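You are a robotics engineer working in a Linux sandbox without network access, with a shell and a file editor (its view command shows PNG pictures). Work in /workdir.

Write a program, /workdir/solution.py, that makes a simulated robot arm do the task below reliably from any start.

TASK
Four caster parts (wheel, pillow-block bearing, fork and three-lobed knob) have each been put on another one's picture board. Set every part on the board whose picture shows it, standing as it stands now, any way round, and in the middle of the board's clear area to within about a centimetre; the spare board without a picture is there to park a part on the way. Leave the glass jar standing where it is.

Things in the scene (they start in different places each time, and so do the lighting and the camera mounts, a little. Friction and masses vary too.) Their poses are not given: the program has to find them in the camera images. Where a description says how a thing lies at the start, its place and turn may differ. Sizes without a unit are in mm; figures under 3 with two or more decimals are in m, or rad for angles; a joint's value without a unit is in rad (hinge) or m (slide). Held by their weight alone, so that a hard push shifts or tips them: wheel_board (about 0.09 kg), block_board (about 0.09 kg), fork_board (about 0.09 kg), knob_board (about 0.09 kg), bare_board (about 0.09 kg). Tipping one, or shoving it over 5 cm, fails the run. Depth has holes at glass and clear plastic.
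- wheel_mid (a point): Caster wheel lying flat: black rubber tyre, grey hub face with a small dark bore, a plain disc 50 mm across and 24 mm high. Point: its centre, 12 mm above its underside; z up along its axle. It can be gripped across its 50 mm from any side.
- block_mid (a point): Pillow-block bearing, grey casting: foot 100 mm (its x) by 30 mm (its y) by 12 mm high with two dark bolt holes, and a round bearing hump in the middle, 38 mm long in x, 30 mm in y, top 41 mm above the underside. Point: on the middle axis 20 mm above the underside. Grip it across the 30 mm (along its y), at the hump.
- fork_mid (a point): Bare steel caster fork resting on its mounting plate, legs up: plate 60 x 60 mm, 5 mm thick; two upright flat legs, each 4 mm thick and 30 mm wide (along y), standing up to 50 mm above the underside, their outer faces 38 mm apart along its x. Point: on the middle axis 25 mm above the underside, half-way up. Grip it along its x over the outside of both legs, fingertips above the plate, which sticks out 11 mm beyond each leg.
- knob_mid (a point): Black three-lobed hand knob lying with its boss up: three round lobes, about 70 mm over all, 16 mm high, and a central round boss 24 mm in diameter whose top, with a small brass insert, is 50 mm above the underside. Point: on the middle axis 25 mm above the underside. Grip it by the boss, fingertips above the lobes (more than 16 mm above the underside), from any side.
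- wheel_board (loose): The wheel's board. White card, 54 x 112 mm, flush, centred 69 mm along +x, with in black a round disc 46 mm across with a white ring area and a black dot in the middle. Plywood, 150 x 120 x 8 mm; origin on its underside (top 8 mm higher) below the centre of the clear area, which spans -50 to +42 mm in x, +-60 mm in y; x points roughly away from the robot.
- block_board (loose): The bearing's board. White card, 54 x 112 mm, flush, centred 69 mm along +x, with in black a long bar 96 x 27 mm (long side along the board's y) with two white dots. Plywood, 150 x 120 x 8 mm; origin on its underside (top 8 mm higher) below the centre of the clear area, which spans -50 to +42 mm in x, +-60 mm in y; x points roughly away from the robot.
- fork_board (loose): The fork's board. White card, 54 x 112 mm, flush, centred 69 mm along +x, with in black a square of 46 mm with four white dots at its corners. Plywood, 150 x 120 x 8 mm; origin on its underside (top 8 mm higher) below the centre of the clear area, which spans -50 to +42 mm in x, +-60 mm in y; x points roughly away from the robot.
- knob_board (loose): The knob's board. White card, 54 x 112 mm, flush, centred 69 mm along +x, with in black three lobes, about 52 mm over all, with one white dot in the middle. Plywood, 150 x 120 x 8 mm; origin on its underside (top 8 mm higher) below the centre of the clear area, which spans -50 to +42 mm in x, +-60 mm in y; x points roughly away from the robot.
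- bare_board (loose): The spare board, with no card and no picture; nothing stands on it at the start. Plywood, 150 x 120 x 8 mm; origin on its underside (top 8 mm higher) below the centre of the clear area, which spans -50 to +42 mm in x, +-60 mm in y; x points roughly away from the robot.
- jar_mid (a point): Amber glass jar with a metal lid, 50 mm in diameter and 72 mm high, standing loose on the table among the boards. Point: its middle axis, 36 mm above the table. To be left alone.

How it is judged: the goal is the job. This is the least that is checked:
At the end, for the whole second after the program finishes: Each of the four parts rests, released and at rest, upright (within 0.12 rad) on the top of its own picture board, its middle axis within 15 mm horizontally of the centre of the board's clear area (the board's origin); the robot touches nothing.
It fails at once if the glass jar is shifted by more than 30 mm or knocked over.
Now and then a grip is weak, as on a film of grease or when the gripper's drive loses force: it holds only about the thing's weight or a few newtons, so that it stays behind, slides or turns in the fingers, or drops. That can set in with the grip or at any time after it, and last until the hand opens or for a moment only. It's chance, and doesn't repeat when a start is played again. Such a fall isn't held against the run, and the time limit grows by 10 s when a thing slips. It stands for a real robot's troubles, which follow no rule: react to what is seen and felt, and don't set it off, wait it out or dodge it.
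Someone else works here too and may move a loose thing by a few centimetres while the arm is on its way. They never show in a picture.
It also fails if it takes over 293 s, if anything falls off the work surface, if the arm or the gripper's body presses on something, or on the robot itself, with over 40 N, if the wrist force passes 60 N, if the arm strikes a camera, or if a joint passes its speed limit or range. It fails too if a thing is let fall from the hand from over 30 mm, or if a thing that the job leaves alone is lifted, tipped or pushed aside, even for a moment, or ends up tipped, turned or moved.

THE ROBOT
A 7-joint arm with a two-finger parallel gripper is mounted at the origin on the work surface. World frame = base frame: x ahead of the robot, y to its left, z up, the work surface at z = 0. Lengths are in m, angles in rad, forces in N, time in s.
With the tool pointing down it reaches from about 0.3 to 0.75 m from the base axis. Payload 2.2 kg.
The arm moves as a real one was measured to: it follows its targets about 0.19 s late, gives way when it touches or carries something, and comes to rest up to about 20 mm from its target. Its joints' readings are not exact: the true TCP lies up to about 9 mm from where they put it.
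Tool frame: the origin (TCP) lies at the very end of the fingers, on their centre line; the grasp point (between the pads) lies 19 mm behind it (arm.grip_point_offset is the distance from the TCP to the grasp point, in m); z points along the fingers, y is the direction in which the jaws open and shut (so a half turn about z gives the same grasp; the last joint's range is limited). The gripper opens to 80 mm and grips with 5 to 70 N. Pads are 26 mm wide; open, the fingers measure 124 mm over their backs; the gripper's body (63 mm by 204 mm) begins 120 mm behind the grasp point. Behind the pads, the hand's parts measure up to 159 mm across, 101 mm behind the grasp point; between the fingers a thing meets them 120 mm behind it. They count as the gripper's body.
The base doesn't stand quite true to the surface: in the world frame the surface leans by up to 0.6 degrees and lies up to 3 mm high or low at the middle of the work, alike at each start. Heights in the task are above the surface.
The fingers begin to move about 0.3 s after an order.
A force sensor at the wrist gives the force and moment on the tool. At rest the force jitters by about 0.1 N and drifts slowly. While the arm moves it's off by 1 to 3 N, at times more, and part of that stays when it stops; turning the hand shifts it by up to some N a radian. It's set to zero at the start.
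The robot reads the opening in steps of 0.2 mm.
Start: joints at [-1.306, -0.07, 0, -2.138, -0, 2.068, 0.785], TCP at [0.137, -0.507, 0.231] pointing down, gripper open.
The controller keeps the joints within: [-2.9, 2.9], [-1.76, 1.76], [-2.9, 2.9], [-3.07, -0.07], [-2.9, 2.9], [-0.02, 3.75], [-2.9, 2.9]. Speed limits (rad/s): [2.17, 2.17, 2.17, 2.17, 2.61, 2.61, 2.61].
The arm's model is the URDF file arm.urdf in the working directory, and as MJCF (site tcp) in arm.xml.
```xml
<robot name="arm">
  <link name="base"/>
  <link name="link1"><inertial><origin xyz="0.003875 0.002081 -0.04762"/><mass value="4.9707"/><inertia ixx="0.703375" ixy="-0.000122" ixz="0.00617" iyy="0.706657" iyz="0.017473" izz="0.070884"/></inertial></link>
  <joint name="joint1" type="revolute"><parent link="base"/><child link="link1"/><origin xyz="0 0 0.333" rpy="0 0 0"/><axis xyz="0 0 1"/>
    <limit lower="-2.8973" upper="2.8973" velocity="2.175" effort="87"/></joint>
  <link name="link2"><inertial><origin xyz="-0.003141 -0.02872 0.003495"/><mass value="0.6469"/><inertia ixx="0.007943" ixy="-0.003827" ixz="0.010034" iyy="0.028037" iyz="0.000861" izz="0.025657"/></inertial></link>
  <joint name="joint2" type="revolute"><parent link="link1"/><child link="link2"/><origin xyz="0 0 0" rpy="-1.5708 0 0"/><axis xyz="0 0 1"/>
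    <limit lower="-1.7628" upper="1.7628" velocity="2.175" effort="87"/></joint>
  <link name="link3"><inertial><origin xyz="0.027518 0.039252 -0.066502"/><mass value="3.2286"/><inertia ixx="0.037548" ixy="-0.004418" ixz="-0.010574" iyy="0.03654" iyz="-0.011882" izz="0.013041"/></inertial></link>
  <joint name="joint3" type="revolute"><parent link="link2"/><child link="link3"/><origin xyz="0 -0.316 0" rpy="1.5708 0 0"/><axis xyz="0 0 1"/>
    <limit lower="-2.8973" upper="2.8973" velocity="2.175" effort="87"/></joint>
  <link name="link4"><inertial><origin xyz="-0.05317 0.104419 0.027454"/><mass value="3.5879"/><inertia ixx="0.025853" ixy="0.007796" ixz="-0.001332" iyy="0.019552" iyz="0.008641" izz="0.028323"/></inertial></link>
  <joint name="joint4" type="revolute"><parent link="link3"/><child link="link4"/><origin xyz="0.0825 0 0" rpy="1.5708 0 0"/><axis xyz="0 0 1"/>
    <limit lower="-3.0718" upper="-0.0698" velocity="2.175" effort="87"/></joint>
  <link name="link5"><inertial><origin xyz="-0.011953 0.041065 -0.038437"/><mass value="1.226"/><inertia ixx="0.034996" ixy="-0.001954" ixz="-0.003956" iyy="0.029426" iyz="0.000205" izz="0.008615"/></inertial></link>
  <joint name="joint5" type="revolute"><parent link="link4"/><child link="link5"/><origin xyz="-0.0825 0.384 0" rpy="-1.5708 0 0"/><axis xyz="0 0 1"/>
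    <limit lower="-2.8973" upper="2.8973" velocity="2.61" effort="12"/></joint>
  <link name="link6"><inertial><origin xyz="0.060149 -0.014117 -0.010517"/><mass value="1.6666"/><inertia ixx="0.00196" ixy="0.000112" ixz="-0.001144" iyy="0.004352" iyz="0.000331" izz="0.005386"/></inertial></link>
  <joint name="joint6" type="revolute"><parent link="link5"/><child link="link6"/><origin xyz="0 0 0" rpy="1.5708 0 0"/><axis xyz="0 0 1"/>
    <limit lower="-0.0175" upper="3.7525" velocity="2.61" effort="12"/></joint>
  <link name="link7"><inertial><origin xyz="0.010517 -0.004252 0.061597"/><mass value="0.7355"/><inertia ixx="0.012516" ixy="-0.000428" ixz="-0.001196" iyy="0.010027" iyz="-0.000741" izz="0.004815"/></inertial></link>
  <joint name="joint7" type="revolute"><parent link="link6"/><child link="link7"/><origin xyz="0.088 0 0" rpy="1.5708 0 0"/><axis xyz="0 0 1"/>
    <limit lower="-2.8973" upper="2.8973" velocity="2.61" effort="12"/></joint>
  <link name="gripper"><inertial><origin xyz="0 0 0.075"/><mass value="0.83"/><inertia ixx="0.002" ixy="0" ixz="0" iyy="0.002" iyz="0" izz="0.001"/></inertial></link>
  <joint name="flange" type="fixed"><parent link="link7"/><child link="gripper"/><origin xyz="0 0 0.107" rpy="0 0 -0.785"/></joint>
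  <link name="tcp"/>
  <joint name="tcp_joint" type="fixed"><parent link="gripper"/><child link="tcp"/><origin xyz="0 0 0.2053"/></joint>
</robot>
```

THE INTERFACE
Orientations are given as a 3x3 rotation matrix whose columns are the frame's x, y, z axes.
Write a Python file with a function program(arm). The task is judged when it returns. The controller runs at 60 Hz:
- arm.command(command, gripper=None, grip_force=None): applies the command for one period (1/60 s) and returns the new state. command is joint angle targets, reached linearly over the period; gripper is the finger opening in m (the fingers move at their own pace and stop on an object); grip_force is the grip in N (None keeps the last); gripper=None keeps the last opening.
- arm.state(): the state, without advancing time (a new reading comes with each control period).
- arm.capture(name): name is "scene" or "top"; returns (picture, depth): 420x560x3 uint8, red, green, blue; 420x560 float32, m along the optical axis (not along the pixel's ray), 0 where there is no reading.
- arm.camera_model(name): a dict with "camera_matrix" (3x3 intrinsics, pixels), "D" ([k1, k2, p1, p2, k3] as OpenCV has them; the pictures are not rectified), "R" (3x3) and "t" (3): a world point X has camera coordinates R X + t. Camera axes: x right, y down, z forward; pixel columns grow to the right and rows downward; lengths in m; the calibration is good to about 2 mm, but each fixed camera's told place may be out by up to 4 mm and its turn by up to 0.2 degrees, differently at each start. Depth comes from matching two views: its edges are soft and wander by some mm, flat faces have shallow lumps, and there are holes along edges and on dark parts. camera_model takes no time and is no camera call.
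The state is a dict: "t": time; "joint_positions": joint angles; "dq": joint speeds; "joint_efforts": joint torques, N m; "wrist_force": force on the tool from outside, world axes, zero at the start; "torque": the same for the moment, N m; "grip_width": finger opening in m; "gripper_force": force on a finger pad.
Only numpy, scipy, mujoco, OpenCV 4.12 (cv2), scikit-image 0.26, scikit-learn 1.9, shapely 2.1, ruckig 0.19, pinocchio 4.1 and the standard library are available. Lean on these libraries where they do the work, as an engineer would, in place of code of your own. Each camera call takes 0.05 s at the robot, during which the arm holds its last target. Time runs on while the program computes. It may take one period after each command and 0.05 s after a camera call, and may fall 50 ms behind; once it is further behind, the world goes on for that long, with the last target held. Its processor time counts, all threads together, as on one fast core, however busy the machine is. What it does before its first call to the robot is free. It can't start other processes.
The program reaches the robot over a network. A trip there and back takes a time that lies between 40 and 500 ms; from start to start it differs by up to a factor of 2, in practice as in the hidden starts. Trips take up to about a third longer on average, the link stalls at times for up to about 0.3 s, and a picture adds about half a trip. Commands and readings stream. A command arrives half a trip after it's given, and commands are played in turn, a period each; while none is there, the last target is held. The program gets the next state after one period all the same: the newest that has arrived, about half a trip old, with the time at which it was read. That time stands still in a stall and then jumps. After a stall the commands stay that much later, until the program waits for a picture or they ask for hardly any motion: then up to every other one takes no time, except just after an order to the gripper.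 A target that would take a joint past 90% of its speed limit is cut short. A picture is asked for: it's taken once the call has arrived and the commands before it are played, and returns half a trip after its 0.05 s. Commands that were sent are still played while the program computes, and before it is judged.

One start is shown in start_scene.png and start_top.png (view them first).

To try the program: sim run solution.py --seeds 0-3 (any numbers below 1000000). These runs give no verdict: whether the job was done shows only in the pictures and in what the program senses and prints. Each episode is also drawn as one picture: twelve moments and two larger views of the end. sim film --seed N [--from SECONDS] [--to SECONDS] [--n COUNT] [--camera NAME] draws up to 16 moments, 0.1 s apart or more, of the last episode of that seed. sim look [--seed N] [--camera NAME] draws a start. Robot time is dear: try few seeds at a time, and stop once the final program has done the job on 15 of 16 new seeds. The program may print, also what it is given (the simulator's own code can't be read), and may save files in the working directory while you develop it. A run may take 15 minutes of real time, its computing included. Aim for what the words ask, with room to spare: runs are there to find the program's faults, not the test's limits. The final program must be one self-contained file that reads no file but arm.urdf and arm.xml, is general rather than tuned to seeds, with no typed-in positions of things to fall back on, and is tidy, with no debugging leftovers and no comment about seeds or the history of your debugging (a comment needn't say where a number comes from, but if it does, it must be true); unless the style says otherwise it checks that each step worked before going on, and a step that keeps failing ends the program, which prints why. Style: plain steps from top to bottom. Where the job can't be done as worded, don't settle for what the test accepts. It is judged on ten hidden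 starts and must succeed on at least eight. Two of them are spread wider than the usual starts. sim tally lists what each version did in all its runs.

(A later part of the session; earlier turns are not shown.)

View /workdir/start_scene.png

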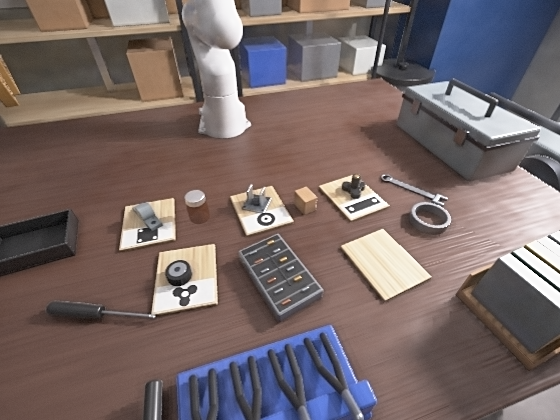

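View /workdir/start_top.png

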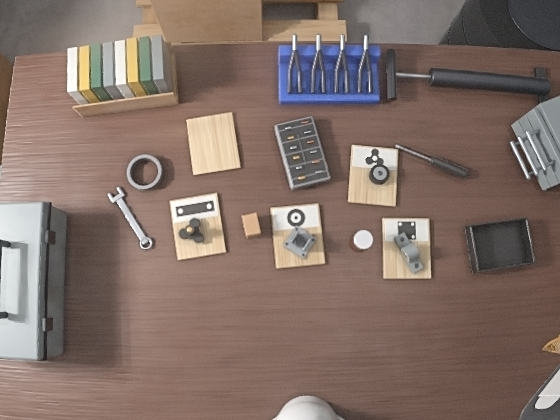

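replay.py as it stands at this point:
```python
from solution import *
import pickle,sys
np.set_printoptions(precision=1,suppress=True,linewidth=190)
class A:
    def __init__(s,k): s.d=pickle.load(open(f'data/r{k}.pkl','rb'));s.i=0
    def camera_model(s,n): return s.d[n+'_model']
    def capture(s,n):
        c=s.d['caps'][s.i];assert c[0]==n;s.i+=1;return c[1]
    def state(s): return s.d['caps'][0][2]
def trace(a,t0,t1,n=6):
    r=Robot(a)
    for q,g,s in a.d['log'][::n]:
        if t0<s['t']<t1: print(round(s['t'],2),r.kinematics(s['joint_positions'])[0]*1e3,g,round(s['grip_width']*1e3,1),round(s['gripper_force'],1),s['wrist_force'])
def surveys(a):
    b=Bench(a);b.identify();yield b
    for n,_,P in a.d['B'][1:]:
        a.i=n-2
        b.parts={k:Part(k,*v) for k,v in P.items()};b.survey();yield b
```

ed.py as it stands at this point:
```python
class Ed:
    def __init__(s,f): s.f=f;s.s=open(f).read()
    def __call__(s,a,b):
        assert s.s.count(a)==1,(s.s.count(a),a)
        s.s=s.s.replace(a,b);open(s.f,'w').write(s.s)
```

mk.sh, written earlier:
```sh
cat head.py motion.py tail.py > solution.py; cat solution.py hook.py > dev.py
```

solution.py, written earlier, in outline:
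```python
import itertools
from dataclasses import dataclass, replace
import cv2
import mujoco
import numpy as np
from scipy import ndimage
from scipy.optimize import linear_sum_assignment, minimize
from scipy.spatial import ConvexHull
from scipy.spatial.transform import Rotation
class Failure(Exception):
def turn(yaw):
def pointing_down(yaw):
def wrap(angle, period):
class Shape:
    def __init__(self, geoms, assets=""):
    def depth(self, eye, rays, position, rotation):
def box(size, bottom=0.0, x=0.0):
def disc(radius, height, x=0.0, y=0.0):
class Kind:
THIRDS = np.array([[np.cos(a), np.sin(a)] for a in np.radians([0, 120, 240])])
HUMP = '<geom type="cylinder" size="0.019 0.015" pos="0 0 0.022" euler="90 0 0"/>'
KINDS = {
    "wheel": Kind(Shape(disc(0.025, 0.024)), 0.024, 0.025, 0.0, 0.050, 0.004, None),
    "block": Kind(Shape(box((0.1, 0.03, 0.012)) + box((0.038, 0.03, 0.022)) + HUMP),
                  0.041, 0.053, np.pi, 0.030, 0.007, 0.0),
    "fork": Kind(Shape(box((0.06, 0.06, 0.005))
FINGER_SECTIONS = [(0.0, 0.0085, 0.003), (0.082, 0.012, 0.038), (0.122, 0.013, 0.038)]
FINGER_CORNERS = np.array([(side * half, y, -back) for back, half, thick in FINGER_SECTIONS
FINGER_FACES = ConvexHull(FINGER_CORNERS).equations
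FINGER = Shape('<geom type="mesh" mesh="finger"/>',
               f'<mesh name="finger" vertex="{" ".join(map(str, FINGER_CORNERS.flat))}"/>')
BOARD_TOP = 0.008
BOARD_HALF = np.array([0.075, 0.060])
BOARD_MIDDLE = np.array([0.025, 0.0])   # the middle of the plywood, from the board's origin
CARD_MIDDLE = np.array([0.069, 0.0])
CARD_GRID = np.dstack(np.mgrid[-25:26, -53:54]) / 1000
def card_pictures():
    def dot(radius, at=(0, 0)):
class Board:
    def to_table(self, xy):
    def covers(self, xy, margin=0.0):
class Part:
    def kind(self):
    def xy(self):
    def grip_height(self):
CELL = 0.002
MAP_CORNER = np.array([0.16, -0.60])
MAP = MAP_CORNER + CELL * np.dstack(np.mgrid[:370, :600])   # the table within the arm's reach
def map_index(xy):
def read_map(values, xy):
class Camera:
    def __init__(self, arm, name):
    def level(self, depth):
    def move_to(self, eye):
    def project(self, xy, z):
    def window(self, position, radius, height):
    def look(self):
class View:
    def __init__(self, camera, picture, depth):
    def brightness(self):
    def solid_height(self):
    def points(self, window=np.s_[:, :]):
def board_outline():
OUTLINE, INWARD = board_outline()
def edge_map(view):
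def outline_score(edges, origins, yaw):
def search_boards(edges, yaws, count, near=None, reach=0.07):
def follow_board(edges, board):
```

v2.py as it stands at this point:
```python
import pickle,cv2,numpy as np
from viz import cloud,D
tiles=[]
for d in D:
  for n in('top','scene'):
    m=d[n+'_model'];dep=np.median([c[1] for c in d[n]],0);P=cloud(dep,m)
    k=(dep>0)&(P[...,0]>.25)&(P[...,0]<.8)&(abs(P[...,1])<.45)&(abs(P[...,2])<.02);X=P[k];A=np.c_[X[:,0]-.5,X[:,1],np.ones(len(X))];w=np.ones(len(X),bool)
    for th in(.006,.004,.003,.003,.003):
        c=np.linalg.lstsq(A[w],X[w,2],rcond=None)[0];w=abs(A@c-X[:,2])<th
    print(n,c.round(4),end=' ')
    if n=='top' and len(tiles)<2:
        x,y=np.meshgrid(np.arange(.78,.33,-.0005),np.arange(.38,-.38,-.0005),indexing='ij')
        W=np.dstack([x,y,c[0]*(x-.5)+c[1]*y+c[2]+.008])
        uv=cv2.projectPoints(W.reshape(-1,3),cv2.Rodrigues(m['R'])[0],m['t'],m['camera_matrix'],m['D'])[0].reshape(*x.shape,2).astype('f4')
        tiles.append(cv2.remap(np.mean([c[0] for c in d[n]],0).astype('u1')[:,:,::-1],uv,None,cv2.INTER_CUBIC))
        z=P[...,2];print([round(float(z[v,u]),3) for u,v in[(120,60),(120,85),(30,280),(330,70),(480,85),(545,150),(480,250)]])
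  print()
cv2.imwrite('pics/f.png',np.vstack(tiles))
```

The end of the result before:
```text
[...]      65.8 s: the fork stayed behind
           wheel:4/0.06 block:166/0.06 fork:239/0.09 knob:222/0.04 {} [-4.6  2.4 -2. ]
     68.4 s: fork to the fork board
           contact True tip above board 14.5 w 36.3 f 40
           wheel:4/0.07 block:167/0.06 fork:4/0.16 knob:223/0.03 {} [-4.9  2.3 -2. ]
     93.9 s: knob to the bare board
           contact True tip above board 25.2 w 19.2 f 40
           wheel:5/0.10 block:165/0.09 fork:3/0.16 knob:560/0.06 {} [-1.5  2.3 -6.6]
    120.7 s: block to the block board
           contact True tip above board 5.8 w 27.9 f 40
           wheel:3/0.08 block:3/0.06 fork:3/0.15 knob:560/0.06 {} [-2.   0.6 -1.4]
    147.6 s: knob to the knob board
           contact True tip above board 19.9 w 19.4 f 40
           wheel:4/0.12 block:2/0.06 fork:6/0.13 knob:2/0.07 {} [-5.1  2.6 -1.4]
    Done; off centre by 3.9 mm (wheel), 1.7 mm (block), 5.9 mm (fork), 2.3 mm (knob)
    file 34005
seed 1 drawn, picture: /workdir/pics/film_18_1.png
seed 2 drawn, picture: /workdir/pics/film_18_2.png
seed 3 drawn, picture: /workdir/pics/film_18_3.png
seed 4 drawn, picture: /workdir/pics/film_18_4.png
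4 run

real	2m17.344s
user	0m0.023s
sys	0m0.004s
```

```bash
cd /workdir; cat > fin.py <<'E'
from replay import *
rows=[]
for k in sys.argv[1:]:
    a=A(k)
    b=Bench(a);b.identify();n,Bd,P=a.d['B'][-1];a.i=n-2
    b.boards={k:Board(*v) for k,v in Bd.items()};b.parts={k:Part(k,*v) for k,v in P.items()}
    top,sc=b.top.look(),b.scene.look();B=list(b.boards.values());es=edge_map(sc);row=[]
    for nm in KINDS:
        bd=b.boards[nm];p=b.parts[nm];bs=follow_board(es,bd)
        print(k,nm,'joint',(p.xy-bd.origin)*1e3,'top',(fit_part([top],p,B).xy-bd.origin)*1e3,'scene',(fit_part([sc],p,B).xy-bs.origin)*1e3,'board s-t',(bs.origin-bd.origin)*1e3)
        g=np.dstack(np.meshgrid(np.arange(.11,-.07,-.0005),np.arange(.075,-.075,-.0005),indexing='ij'))
        h={'wheel':.024,'block':.012,'fork':.005,'knob':.016}[nm]
        im=cv2.remap(top.picture[:,:,::-1],b.top.project(bd.to_table(g),BOARD_TOP+h),None,cv2.INTER_CUBIC)
        c=(150,220);cv2.drawMarker(im,c,(0,0,255),0,14)
        if nm=='block': cv2.rectangle(im,(50,190),(250,250),(0,0,255))
        else: cv2.circle(im,c,{'wheel':50,'fork':85,'knob':71}[nm],(0,0,255))
        row.append(im)
    rows.append(np.hstack(row))
cv2.imwrite('pics/f.png',np.vstack(rows))
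E
python fin.py 37694 37349 73690 34005; python -c "
from replay import *
trace(A(34005),43,51,12)"
```

View /workdir/pics/f.png

```text
37694 wheel joint [0.8 2.3] top [0.8 2.8] scene [-1.4  1.5] board s-t [1.2 0.3]
37694 block joint [6.3 0.4] top [6.2 0.6] scene [2.7 1. ] board s-t [ 2.4 -0.4]
37694 fork joint [-1.5  0.1] top [-1.5  0.1] scene [-0.3  1.8] board s-t [-1.2 -1.9]
37694 knob joint [-2.5 -0.5] top [-2.8 -2.1] scene [-2.7  1.6] board s-t [ 0.2 -0.7]
37349 wheel joint [-0.9 -0.2] top [-2.   0.2] scene [ 2.2 -1. ] board s-t [ 0.2 -0.1]
37349 block joint [1.1 1.6] top [1.3 2.3] scene [3. 1.] board s-t [-1.9  0.5]
37349 fork joint [ 4.3 -1.6] top [ 4.3 -1.6] scene [0.4 1.7] board s-t [ 0.7 -1.5]
37349 knob joint [-0.7 -2. ] top [-0.6 -1.8] scene [-0.1 -0.5] board s-t [-1.1 -1.2]
73690 wheel joint [ 4.1 -0.9] top [ 3.9 -0.9] scene [ 3.8 -0.7] board s-t [ 0.8 -0.8]
73690 block joint [ 2.4 -1.1] top [ 2.  -0.2] scene [ 3.7 -3.6] board s-t [-0.1  1.7]
73690 fork joint [-2.7  1.3] top [-2.1  1.2] scene [-3.9  2.8] board s-t [-0.  -0.9]
73690 knob joint [-2.5  0.7] top [-2.5  0.2] scene [-2.7  0.5] board s-t [0.2 0.4]
34005 wheel joint [-3.9 -0.2] top [-3.8 -0.3] scene [-4.1  0.4] board s-t [ 0.2 -0.4]
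34005 block joint [-0.9 -1.4] top [-1.8 -0.9] scene [-1.4 -3.2] board s-t [1.  1.6]
34005 fork joint [ 4.4 -3.9] top [ 4.1 -3.6] scene [ 4.  -1.9] board s-t [-0.  -1.9]
34005 knob joint [-2.3  0.1] top [-3.9  2.3] scene [-2.4 -0.6] board s-t [ 3.  -0.2]
43.06 [453.4 -15.5  48.3] 0.0 47.0 19.9 [ 0.7  0.7 -1.5]
43.25 [473.2 -36.9  46.1] 0.0 47.0 19.9 [ 0.6 -1.3 -2.1]
43.46 [486.2 -48.5  43.5] 0.0 47.0 19.9 [ 0.5 -0.2 -0.6]
43.65 [490.5 -50.9  42.2] 0.0 47.0 19.9 [ 0.3  0.  -0.7]
43.85 [490.7 -50.9  42. ] 0.0 47.0 19.9 [ 0.4  0.  -1.1]
44.75 [490.7 -50.9  42. ] 0.0 47.0 19.9 [ 0.3  0.2 -0.8]
44.92 [490.7 -50.9  42. ] 0.0 47.0 19.9 [ 0.3  0.1 -0.8]
45.14 [490.7 -50.9  42. ] 0.0 47.0 19.9 [ 0.2  0.2 -0.7]
45.28 [490.5 -50.9  41.3] 0.0 47.0 19.9 [ 0.1 -0.1 -0.6]
45.51 [490.8 -50.9  38. ] 0.0 47.0 19.9 [ 0.7  0.  -1. ]
45.72 [490.6 -50.9  34.1] 0.0 47.0 19.9 [ 0.4  0.2 -0.6]
45.9 [489.8 -50.8  30.9] 0.0 47.0 19.9 [ 0.1  0.2 -0.7]
46.15 [489.7 -50.8  27.2] 0.0 47.0 19.9 [ 0.1 -0.5 -0.9]
46.31 [489.8 -50.8  24.7] 0.0 47.0 19.9 [ 0.2 -0.3 -0.5]
46.54 [489.8 -50.8  20.9] 0.0 47.0 19.9 [ 0.3  0.  -0.6]
46.66 [489.8 -50.8  19. ] 0.0 47.0 19.9 [ 0.2  0.2 -0.8]
46.94 [489.7 -50.8  14.5] 0.0 47.0 19.9 [ 0.5 -0.1 -0.7]
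47.12 [490.1 -50.8  13.6] 0.0 47.0 19.9 [-0.3  0.6  1.6]
47.27 [490.3 -50.8  12.9] 0.0 47.0 19.9 [-0.3 -0.5  1.6]
47.49 [490.9 -51.   10.9] 0.0 47.3 20.0 [-0.8 -0.4  3.7]
47.73 [491.8 -51.1  11. ] 0.0 47.3 19.9 [-0.2 -0.1  3.6]
47.95 [491.8 -51.1  11. ] 0.0 47.3 19.9 [-0.2  0.3  3.5]
48.15 [491.8 -51.1  11. ] 0.08 47.3 19.9 [-0.3  0.3  3.4]
48.34 [491.8 -51.1  11. ] 0.08 47.3 19.9 [-0.1  0.1  2.8]
48.55 [491.6 -51.1  11.3] 0.08 47.1 19.9 [0.6 0.1 1.3]
48.74 [491.6 -51.   11.3] 0.08 47.1 19.9 [ 0.4 -0.1  1.3]
48.92 [491.7 -51.1  11.4] 0.08 58.0 0.7 [0.8 0.5 1.4]
49.13 [491.7 -51.1  11.4] 0.08 78.0 0.7 [0.7 0.6 1.8]
49.34 [491.7 -51.1  11.4] 0.08 80.0 0.7 [0.7 0.5 1.4]
49.51 [491.7 -51.1  11.4] 0.08 80.0 0.7 [0.8 0.4 1.7]
49.73 [491.7 -51.1  11.4] 0.08 80.0 0.7 [0.8 0.5 1.6]
49.94 [491.7 -51.1  11.5] 0.08 80.0 0.6 [0.8 0.4 1.3]
50.15 [489.3 -50.8  16.6] 0.08 80.0 0.0 [ 0.1 -0.7 -2.2]
50.34 [490.3 -50.9  42.9] 0.08 80.0 0.0 [-0.7  0.9 -2.2]
50.54 [494.1 -51.3  88.7] 0.08 80.0 0.0 [ 1.2 -1.   0.5]
50.7 [493.4 -51.2 120.3] 0.08 80.0 0.0 [ 0.1 -0.7  0.5]
50.91 [491.6 -51.1 138.7] 0.08 80.0 0.0 [0.6 0.2 0.3]
```

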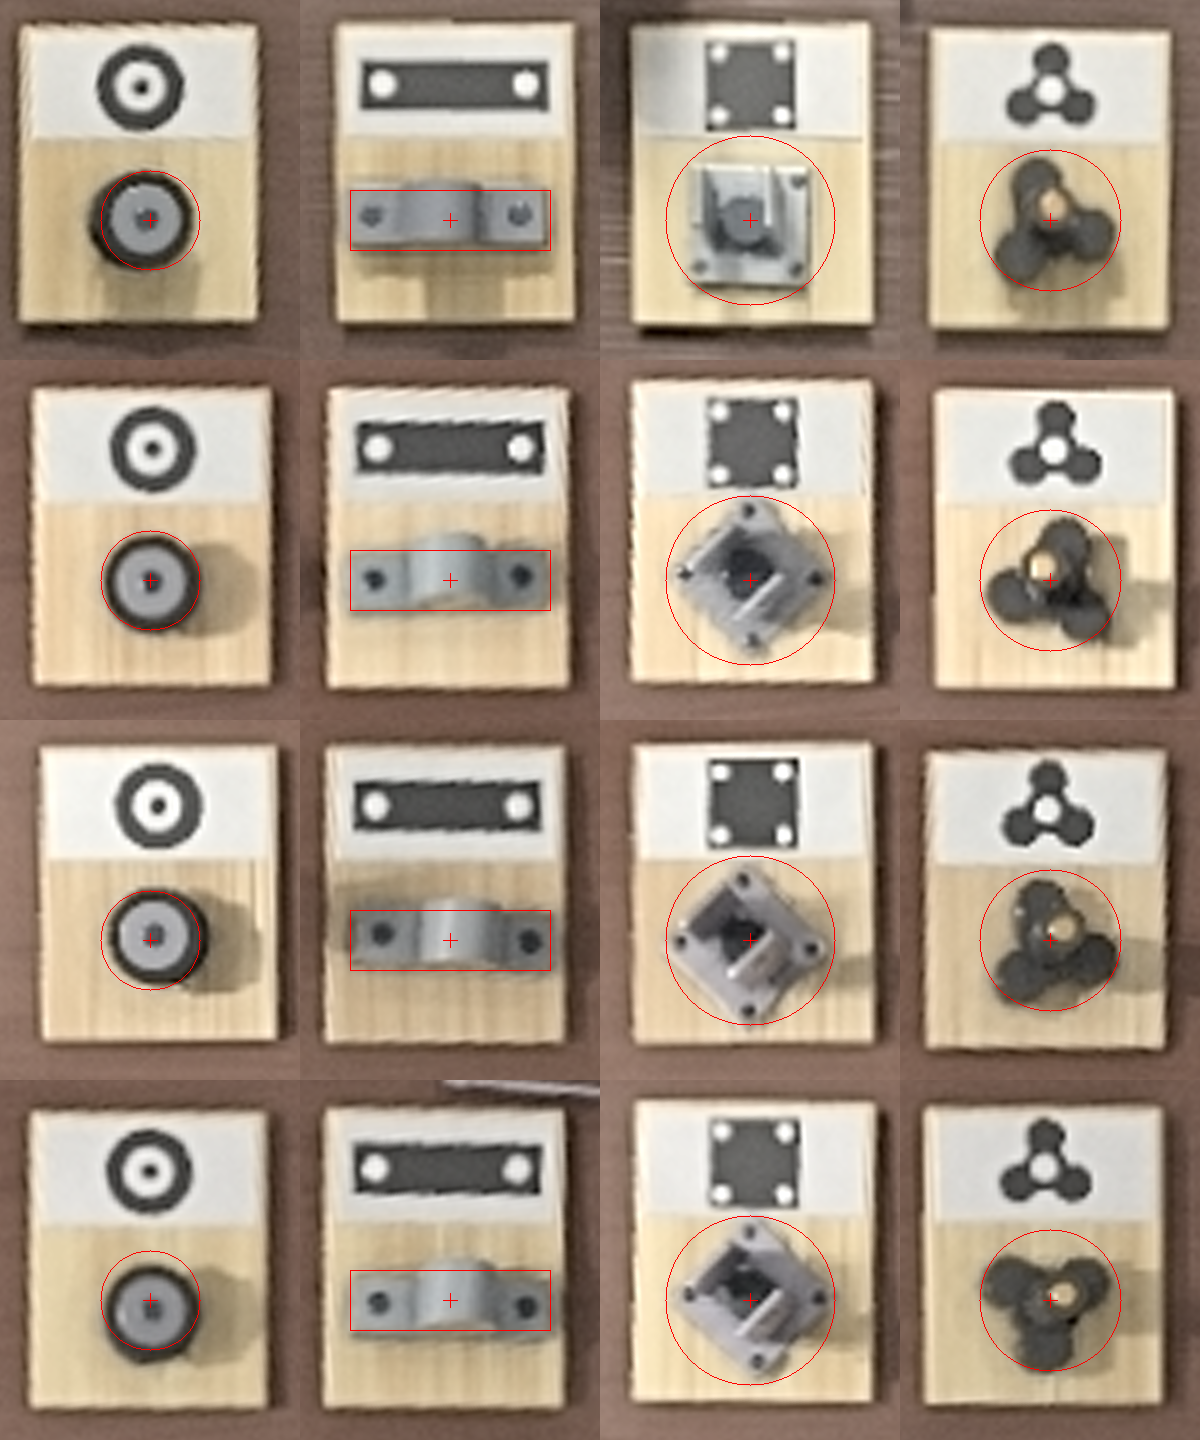

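```bash
cd /workdir; python - <<'E'
from ed import Ed
r=Ed('head.py')
r('''def predict_height(camera, window, part):
    """The height at which each pixel sees the part, 0 where it does not."""
    rays = camera.rays[window]
    depth = part.kind.shape.depth(camera.eye, rays, part.position, turn(part.yaw))
    return np.maximum(camera.eye[2] + rays[..., 2] * depth, 0)
''','''def predict_height(camera, window, part, fineness=1):
    """The height at which each pixel sees the part, 0 where it does not."""
    rays = cv2.resize(camera.rays[window], None, fx=fineness, fy=fineness)
    depth = part.kind.shape.depth(camera.eye, rays, part.position, turn(part.yaw))
    height = np.maximum(camera.eye[2] + rays[..., 2] * depth, 0)
    return cv2.resize(height, None, fx=1 / fineness, fy=1 / fineness, interpolation=cv2.INTER_AREA)
''')
r("posed(values)), floor)","posed(values), FINE), floor)")
r("DEPTH_BLUR = 1.3","FINE=2\nDEPTH_BLUR = 1.3")
E
sh mk.sh; cat > t5.py <<'E'
from replay import *
import solution as so,time
D=[]
for k in(37694,37349,73690,34005):
    a=A(k);b=Bench(a);b.identify()
    for n,Bd,P in a.d['B'][1::2]:
        a.i=n-2;D.append((b.top.look(),b.scene.look(),[Board(*v) for v in Bd.values()],{k:Part(k,*v) for k,v in P.items()}))
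for fine,blur in((1,1.3),(2,1.3),(2,1.0),(2,1.7),(2,2.1)):
    so.FINE=fine;so.DEPTH_BLUR=blur;t=time.process_time();print(fine,blur)
    for nm in KINDS:
        R=np.array([[*(x.xy-y.xy)*1e3,np.degrees(wrap(x.yaw-y.yaw,x.kind.symmetry or 1)),x.misfit*100,y.misfit*100] for t_,s,B,P in D for x,y in[(locate([t_],P[nm],.05,B),locate([s],P[nm],.05,B))]])
        print('  ',nm,R.mean(0),R.std(0),R[:,3:].max(0))
    print((time.process_time()-t)/len(D))
E
OMP_NUM_THREADS=1 python t5.py
```

```text
1 1.3
   wheel [-1.6  1.   0.   8.9  6. ] [2.3 1.5 0.  4.5 3.4] [23.1 14.2]
   block [-1.   0.5 -0.5  6.5  2.3] [1.5 2.4 3.2 2.2 1.2] [12.3  5.5]
   fork [-0.1  0.1 -3.1 17.1  8.4] [2.  1.5 6.5 5.  4.7] [29.2 19.2]
   knob [-0.6 -0.1 -3.   6.4  2.7] [2.4 2.5 4.7 1.3 0.8] [10.   3.8]
0.14156840193333325
2 1.3
   wheel [-1.4  1.1  0.   8.7  5.8] [2.2 1.4 0.  4.5 3.3] [23.4 13.9]
   block [-0.9  0.4 -0.5  6.3  2.2] [1.4 2.3 3.1 1.9 1.1] [11.3  5.2]
   fork [-0.1  0.2 -3.  16.6  8. ] [2.3 1.5 6.8 4.9 4.1] [28.8 15.5]
   knob [-0.5 -0.1 -2.8  6.1  2.5] [2.4 2.4 4.6 1.2 0.8] [9.3 3.9]
0.2046042786000001
2 1.0
   wheel [-1.3  0.9  0.   9.9  6. ] [2.1 1.5 0.  4.6 3.6] [24.4 14.7]
   block [-0.8  0.4 -0.4  7.2  2.3] [1.5 2.4 3.2 2.1 1.1] [12.5  5.1]
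   fork [ 0.4 -0.2 -2.1 20.7  7.9] [2.3 1.5 5.5 5.9 4.3] [33.1 17.9]
   knob [-0.3 -0.2 -2.6  7.3  2.6] [2.3 2.4 4.4 1.4 0.9] [11.2  4.2]
0.21174065266666678
2 1.7
   wheel [-1.5  1.2  0.   7.8  6.3] [2.1 1.5 0.  4.2 3.2] [21.6 14.8]
   block [-0.9  0.5 -0.7  5.7  2.7] [1.4 2.4 3.  1.8 1.3] [10.3  6.4]
   fork [-1.3  0.9 -3.2 13.8 10.1] [2.  1.3 7.6 4.1 4.3] [25.1 18.2]
   knob [-0.6 -0.  -3.1  5.3  2.9] [2.5 2.4 4.7 1.  0.8] [7.8 4.3]
0.20296154859999996
2 2.1
   wheel [-1.6  1.2  0.   7.4  7.7] [2.  1.6 0.  3.7 3.3] [19.3 16.4]
   block [-1.   0.5 -0.9  5.7  3.5] [1.4 2.4 3.  1.7 1.6] [10.3  8.3]
   fork [-2.5  1.6 -2.1 13.4 14.1] [2.2 1.2 7.6 3.7 5.2] [23.5 24.8]
   knob [-0.8  0.  -3.2  5.2  3.9] [2.7 2.4 4.8 0.8 1. ] [7.  6.4]
0.1979119459333333
```

```bash
cd /workdir; python - <<'E'
from ed import Ed
r=Ed('head.py')
r('''def predict_height(camera, window, part, fineness=1):
    """The height at which each pixel sees the part, 0 where it does not."""
    rays = cv2.resize(camera.rays[window], None, fx=fineness, fy=fineness)
    depth = part.kind.shape.depth(camera.eye, rays, part.position, turn(part.yaw))
    height = np.maximum(camera.eye[2] + rays[..., 2] * depth, 0)
    return cv2.resize(height, None, fx=1 / fineness, fy=1 / fineness, interpolation=cv2.INTER_AREA)
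''','''def predict_height(camera, window, part):
    """The height at which each pixel sees the part, 0 where it does not."""
    rays = camera.rays[window]
    depth = part.kind.shape.depth(camera.eye, rays, part.position, turn(part.yaw))
    return np.maximum(camera.eye[2] + rays[..., 2] * depth, 0)
''')
r("posed(values), FINE), floor)","posed(values)), floor)")
r("FINE=2\nDEPTH_BLUR = 1.3","DEPTH_BLUR = 1.4")
r=Ed('tail.py')
r("CENTRED = 0.006","CENTRED = 0.008");r("CLOSE_ENOUGH = 0.009","CLOSE_ENOUGH = 0.010")
r("WORST_FIT = 0.30","WORST_FIT = 0.35")
r=Ed('hook.py')
r("    wrapm(Bench,'survey',sv)","""    G=globals();_loc=G['locate']
    def loc(views,guess,*a):
        r=_loc(views,guess,*a)
        if len(views)==1 and (np.linalg.norm(r.xy-guess.xy)>.006 or r.misfit>.2): print('       hover sees',r.name,(r.xy-guess.xy)*1e3,round(np.degrees(wrap(r.yaw-guess.yaw,r.kind.symmetry or 1))),round(r.misfit,2))
        return r
    G['locate']=loc;_fb=G['follow_board']
    def fb(e,b):
        r=_fb(e,b)
        if Bs and (np.linalg.norm(r.origin-b.origin)>.004 or r.score<.6): print('       board seen',(r.origin-b.origin)*1e3,round(r.score,2))
        return r
    G['follow_board']=fb
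    wrapm(Bench,'survey',sv)""")
E
sh mk.sh; time sim run dev.py --seeds 5-12 | grep -v drawn
```

```text
seed 5: ran (172.9 s, 6.45 s of it while the program computed)
  peaks (forces smoothed over 0.04 s; joint_speed as a share of its limit): {'wrist_N': 8.17, 'joint_speed': 0.55}
  printed:
           wheel:366/0.04 block:283/0.04 fork:268/0.06 knob:358/0.05 {} 
      3.0 s: knob to the bare board
           contact True tip above board 22.7 w 20.9 f 40
           wheel:367/0.05 block:282/0.04 fork:269/0.08 knob:518/0.08 {} [-5.7  5.5 -4.9]
     27.5 s: wheel to the wheel board
           contact True tip above board 8.8 w 46.5 f 40
           wheel:3/0.05 block:283/0.05 fork:268/0.09 knob:520/0.06 {} [ -4.    4.7 -10.8]
     55.5 s: knob to the knob board
           contact True tip above board 18.8 w 20.9 f 40
           wheel:4/0.05 block:283/0.05 fork:268/0.07 knob:7/0.05 {} [-8.   5.3 -6.2]
     84.5 s: fork to the bare board
           contact True tip above board 13.5 w 36.3 f 40
           wheel:5/0.11 block:283/0.05 fork:609/0.08 knob:6/0.03 {} [-4.3  4.7 -3.4]
    112.9 s: block to the block board
           contact True tip above board 5.9 w 27.9 f 40
           wheel:3/0.05 block:5/0.13 fork:608/0.11 knob:6/0.03 {} [-3.3  3.5 -3.4]
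    141.4 s: fork to the fork board
           hover sees fork [-5.6  4.4] 0 0.02
           contact True tip above board 11.2 w 36.0 f 40
           wheel:4/0.05 block:3/0.07 fork:4/0.09 knob:7/0.03 {} [-6.4  3.9 -4.6]
    Done; off centre by 3.6 mm (wheel), 3.2 mm (block), 4.0 mm (fork), 6.7 mm (knob)
    file 13225
seed 6: ran (162.46 s, 7.02 s of it while the program computed)
  peaks (forces smoothed over 0.04 s; joint_speed as a share of its limit): {'wrist_N': 7.64, 'joint_speed': 0.58}
  printed:
           wheel:353/0.04 block:225/0.09 fork:360/0.09 knob:220/0.08 {} 
      3.0 s: fork to the bare board
           contact True tip above board 10.6 w 36.1 f 40
           wheel:354/0.08 block:226/0.07 fork:192/0.13 knob:220/0.06 {} [-5.6  1.3 -1.4]
     26.6 s: wheel to the wheel board
           contact True tip above board 6.2 w 46.7 f 40
           wheel:4/0.08 block:227/0.14 fork:192/0.20 knob:219/0.07 {} [-3.7  4.5 -5.2]
     52.7 s: fork to the fork board
           contact True tip above board 12.6 w 36.1 f 40
           wheel:4/0.09 block:225/0.08 fork:0/0.08 knob:219/0.06 {} [-2.5  2.8 -2.1]
     78.3 s: knob to the bare board
           contact True tip above board 12.5 w 22.0 f 12
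           wheel:3/0.07 block:226/0.09 fork:1/0.14 knob:466/0.04 {} [-4.4  2.8 -1.8]
    105.2 s: block to the block board
           contact True tip above board 4.2 w 27.9 f 40
           wheel:3/0.11 block:6/0.05 fork:1/0.12 knob:466/0.06 {} [-5.1  1.3  1.3]
    134.5 s: knob to the knob board
           contact True tip above board 24.0 w 19.1 f 40
           wheel:3/0.09 block:6/0.05 fork:0/0.11 knob:5/0.09 {} [-2.4  2.6 -1.9]
    Done; off centre by 3.3 mm (wheel), 6.0 mm (block), 0.3 mm (fork), 4.5 mm (knob)
    file 34789
seed 7: ran (173.07 s, 6.58 s of it while the program computed)
  peaks (forces smoothed over 0.04 s; joint_speed as a share of its limit): {'wrist_N': 9.29, 'joint_speed': 0.57}
  printed:
           wheel:283/0.05 block:248/0.06 fork:247/0.08 knob:231/0.05 {} 
      3.5 s: fork to the bare board
           contact True tip above board 10.5 w 36.1 f 40
           wheel:283/0.04 block:249/0.06 fork:196/0.05 knob:229/0.05 {} [-0.7 -0.3 -7.6]
     30.2 s: wheel to the wheel board
           contact True tip above board 4.5 w 46.8 f 40
           wheel:2/0.07 block:249/0.05 fork:196/0.07 knob:230/0.05 {} [ -1.7   2.  -10.8]
     57.5 s: fork to the fork board
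           contact True tip above board 10.9 w 36.6 f 40
           wheel:2/0.07 block:249/0.04 fork:1/0.04 knob:230/0.06 {} [-2.3  0.7 -2.6]
     85.0 s: knob to the bare board
           contact True tip above board 21.8 w 20.9 f 40
           wheel:1/0.06 block:248/0.05 fork:2/0.05 knob:326/0.07 {} [-5.6  4.8 -4.3]
    112.9 s: block to the block board
           contact True tip above board 6.8 w 28.4 f 40
           wheel:2/0.07 block:4/0.07 fork:1/0.05 knob:326/0.06 {} [-2.7  3.1 -5.4]
    142.2 s: knob to the knob board
           contact True tip above board 20.7 w 20.0 f 35
           wheel:1/0.07 block:6/0.06 fork:2/0.06 knob:2/0.08 {} [-3.   1.4 -4.9]
    Done; off centre by 0.8 mm (wheel), 6.0 mm (block), 1.7 mm (fork), 1.8 mm (knob)
    file 13903
seed 8: ran (162.47 s, 6.73 s of it while the program computed)
  peaks (forces smoothed over 0.04 s; joint_speed as a share of its limit): {'wrist_N': 8.22, 'joint_speed': 0.53}
  printed:
           wheel:221/0.05 block:210/0.06 fork:217/0.09 knob:242/0.06 {} 
      3.0 s: knob to the bare board
           contact True tip above board 21.6 w 20.8 f 40
           wheel:223/0.07 block:210/0.06 fork:217/0.10 knob:276/0.14 {} [ -2.7   3.9 -11.3]
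     26.0 s: wheel to the wheel board
           contact True tip above board 2.5 w 46.8 f 40
           wheel:4/0.07 block:209/0.11 fork:218/0.06 knob:276/0.10 {} [-3.3  3.9 -9.5]
     53.3 s: knob to the knob board
           contact True tip above board 22.7 w 20.9 f 40
           wheel:3/0.03 block:209/0.05 fork:219/0.07 knob:4/0.05 {} [-2.8  4.2 -8. ]
     76.2 s: fork to the bare board
           contact True tip above board 15.2 w 36.0 f 40
           wheel:3/0.05 block:210/0.06 fork:243/0.10 knob:3/0.05 {} [ -1.2   0.2 -11.2]
    104.5 s: block to the block board
           contact True tip above board 3.0 w 28.4 f 40
           wheel:4/0.08 block:5/0.05 fork:243/0.08 knob:2/0.05 {} [-2.   2.4 -9.9]
    130.4 s: fork to the fork board
           contact True tip above board 13.1 w 36.6 f 40
           wheel:3/0.04 block:4/0.04 fork:2/0.05 knob:3/0.04 {} [-1.3  3.2 -6.9]
    Done; off centre by 3.2 mm (wheel), 3.6 mm (block), 1.9 mm (fork), 3.2 mm (knob)
    file 22612
seed 9: ran (138.55 s, 5.78 s of it while the program computed)
  peaks (forces smoothed over 0.04 s; joint_speed as a share of its limit): {'wrist_N': 6.84, 'joint_speed': 0.54}
  printed:
           wheel:247/0.04 block:233/0.06 fork:524/0.07 knob:252/0.07 {} 
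      3.0 s: fork to the bare board
           contact True tip above board 12.7 w 36.4 f 40
           wheel:248/0.05 block:232/0.07 fork:244/0.09 knob:253/0.05 {} [ 5.2  5.3 -3.6]
     31.2 s: wheel to the wheel board
           board seen [2.  3.7] 0.83
           contact True tip above board 4.9 w 46.7 f 40
           wheel:1/0.06 block:233/0.06 fork:243/0.07 knob:252/0.05 {} [ 2.9  6.2 -6.5]
     57.1 s: knob to the knob board
           contact True tip above board 22.7 w 20.8 f 40
           wheel:2/0.08 block:233/0.05 fork:244/0.08 knob:3/0.06 {} [ 2.6  5.4 -2.8]
     82.4 s: block to the block board
           contact True tip above board 4.7 w 27.9 f 40
           wheel:2/0.06 block:4/0.05 fork:244/0.07 knob:3/0.05 {} [ 2.2  4.6 -1.6]
    108.2 s: fork to the fork board
           contact True tip above board 11.9 w 36.1 f 40
           wheel:1/0.07 block:3/0.07 fork:3/0.09 knob:3/0.06 {} [ 1.3  4.9 -2.8]
    Done; off centre by 1.3 mm (wheel), 2.7 mm (block), 3.3 mm (fork), 3.1 mm (knob)
    file 9444
seed 10: ran (186.15 s, 7.08 s of it while the program computed)
  peaks (forces smoothed over 0.04 s; joint_speed as a share of its limit): {'wrist_N': 9.84, 'joint_speed': 0.62}
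  printed:
           wheel:561/0.05 block:535/0.05 fork:556/0.10 knob:547/0.04 {} 
      3.1 s: fork to the bare board
           contact True tip above board 12.8 w 36.4 f 40
           wheel:560/0.06 block:536/0.05 fork:387/0.12 knob:546/0.05 {} [-1.3  1.6  0.1]
     30.1 s: wheel to the wheel board
           contact True tip above board 4.3 w 47.0 f 40
           wheel:5/0.06 block:535/0.05 fork:386/0.08 knob:546/0.04 {'wheel': 3} [-1.2  2.9 -2. ]
     57.6 s: fork to the fork board
           contact True tip above board 12.5 w 36.3 f 40
           wheel:6/0.06 block:536/0.04 fork:3/0.06 knob:546/0.03 {} [-0.3  2.1 -0.4]
     86.4 s: knob to the bare board
     99.3 s: the knob stayed behind
           wheel:5/0.05 block:535/0.05 fork:3/0.06 knob:544/0.03 {} [-1.4  3.2 -3.4]
    101.7 s: knob to the bare board
           contact True tip above board 23.6 w 19.2 f 40
           wheel:5/0.06 block:534/0.05 fork:3/0.05 knob:264/0.09 {} [-1.5  3.3 -4.5]
    126.8 s: block to the block board
           board seen [3.8 2.5] 0.72
           contact True tip above board 4.6 w 28.4 f 39
           wheel:7/0.05 block:3/0.06 fork:2/0.05 knob:264/0.09 {} [-1.7  2.3 -1.5]
    156.2 s: knob to the knob board
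           contact True tip above board 23.7 w 19.4 f 40
           wheel:5/0.09 block:3/0.03 fork:2/0.05 knob:2/0.05 {} [-2.5  3.1 -2.1]
    Done; off centre by 4.8 mm (wheel), 2.8 mm (block), 2.3 mm (fork), 2.3 mm (knob)
    file 45801
seed 11: ran (189.91 s, 7.92 s of it while the program computed)
  peaks (forces smoothed over 0.04 s; joint_speed as a share of its limit): {'wrist_N': 7.36, 'joint_speed': 0.62}
  printed:
           wheel:304/0.07 block:521/0.07 fork:289/0.13 knob:511/0.06 {} 
      2.7 s: fork to the bare board
           contact True tip above board 15.5 w 36.4 f 40
           wheel:303/0.05 block:521/0.06 fork:570/0.09 knob:511/0.06 {} [-6.9  3.2 -6.3]
     26.6 s: wheel to the wheel board
           contact True tip above board 1.3 w 46.8 f 40
           wheel:5/0.06 block:521/0.04 fork:569/0.11 knob:510/0.05 {'fork': 2} [-7.5  4.7 -8. ]
     50.9 s: fork to the fork board
     63.2 s: the fork stayed behind
           wheel:4/0.08 block:520/0.06 fork:565/0.09 knob:510/0.06 {} [-4.4  3.6 -7.1]
     65.5 s: fork to the fork board
           contact True tip above board 14.5 w 36.0 f 40
           wheel:4/0.08 block:521/0.08 fork:3/0.06 knob:511/0.05 {} [-4.3  3.3 -6.7]
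     93.2 s: knob to the bare board
           contact True tip above board 20.8 w 19.4 f 40
           wheel:4/0.08 block:521/0.07 fork:2/0.07 knob:164/0.04 {} [-7.9  2.9 -2.5]
    120.1 s: block to the block board
           contact True tip above board 9.1 w 27.9 f 40
           wheel:5/0.08 block:3/0.06 fork:2/0.06 knob:164/0.04 {} [-5.6  3.2 -7.4]
    147.6 s: knob to the knob board
    159.6 s: the knob stayed behind
           wheel:5/0.09 block:3/0.07 fork:2/0.07 knob:164/0.04 {} [-4.2  3.7 -6.7]
    161.9 s: knob to the knob board
           contact True tip above board 21.6 w 19.1 f 40
           wheel:5/0.04 block:3/0.08 fork:2/0.07 knob:3/0.06 {} [-4.1  3.8 -6.1]
    Done; off centre by 5.2 mm (wheel), 2.8 mm (block), 1.9 mm (fork), 2.5 mm (knob)
    file 66886
seed 12: ran (159.23 s, 6.43 s of it while the program computed)
  peaks (forces smoothed over 0.04 s; joint_speed as a share of its limit): {'wrist_N': 7.04, 'joint_speed': 0.54}
  printed:
           wheel:615/0.06 block:217/0.07 fork:628/0.15 knob:228/0.05 {} 
      2.7 s: fork to the bare board
           hover sees fork [-8.3 -3.5] 2 0.08
           contact True tip above board 15.1 w 36.1 f 40
           wheel:615/0.06 block:215/0.08 fork:272/0.06 knob:230/0.04 {} [-2.1  3.3 -9.9]
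     28.3 s: wheel to the wheel board
           contact True tip above board 3.5 w 46.8 f 40
           wheel:3/0.06 block:217/0.06 fork:271/0.06 knob:229/0.04 {} [ -4.    7.6 -10.9]
     56.8 s: fork to the fork board
           contact True tip above board 12.6 w 36.1 f 40
           wheel:4/0.07 block:215/0.08 fork:5/0.07 knob:230/0.05 {} [ -3.1   6.6 -11. ]
     81.7 s: knob to the bare board
           contact True tip above board 23.7 w 20.9 f 40
           wheel:3/0.07 block:217/0.07 fork:4/0.06 knob:324/0.04 {} [ -1.1   6.8 -12.1]
    106.7 s: block to the block board
           contact True tip above board 7.4 w 27.9 f 40
           wheel:4/0.06 block:2/0.04 fork:4/0.08 knob:324/0.06 {} [ -2.9   5.6 -10.3]
    130.2 s: knob to the knob board
           contact True tip above board 20.7 w 20.9 f 40
           wheel:4/0.05 block:2/0.06 fork:3/0.08 knob:3/0.06 {} [ -2.8   7.1 -10.9]
    Done; off centre by 4.2 mm (wheel), 1.8 mm (block), 3.4 mm (fork), 3.0 mm (knob)
    file 1871
8 run

real	4m21.576s
user	0m0.028s
sys	0m0.005s
```

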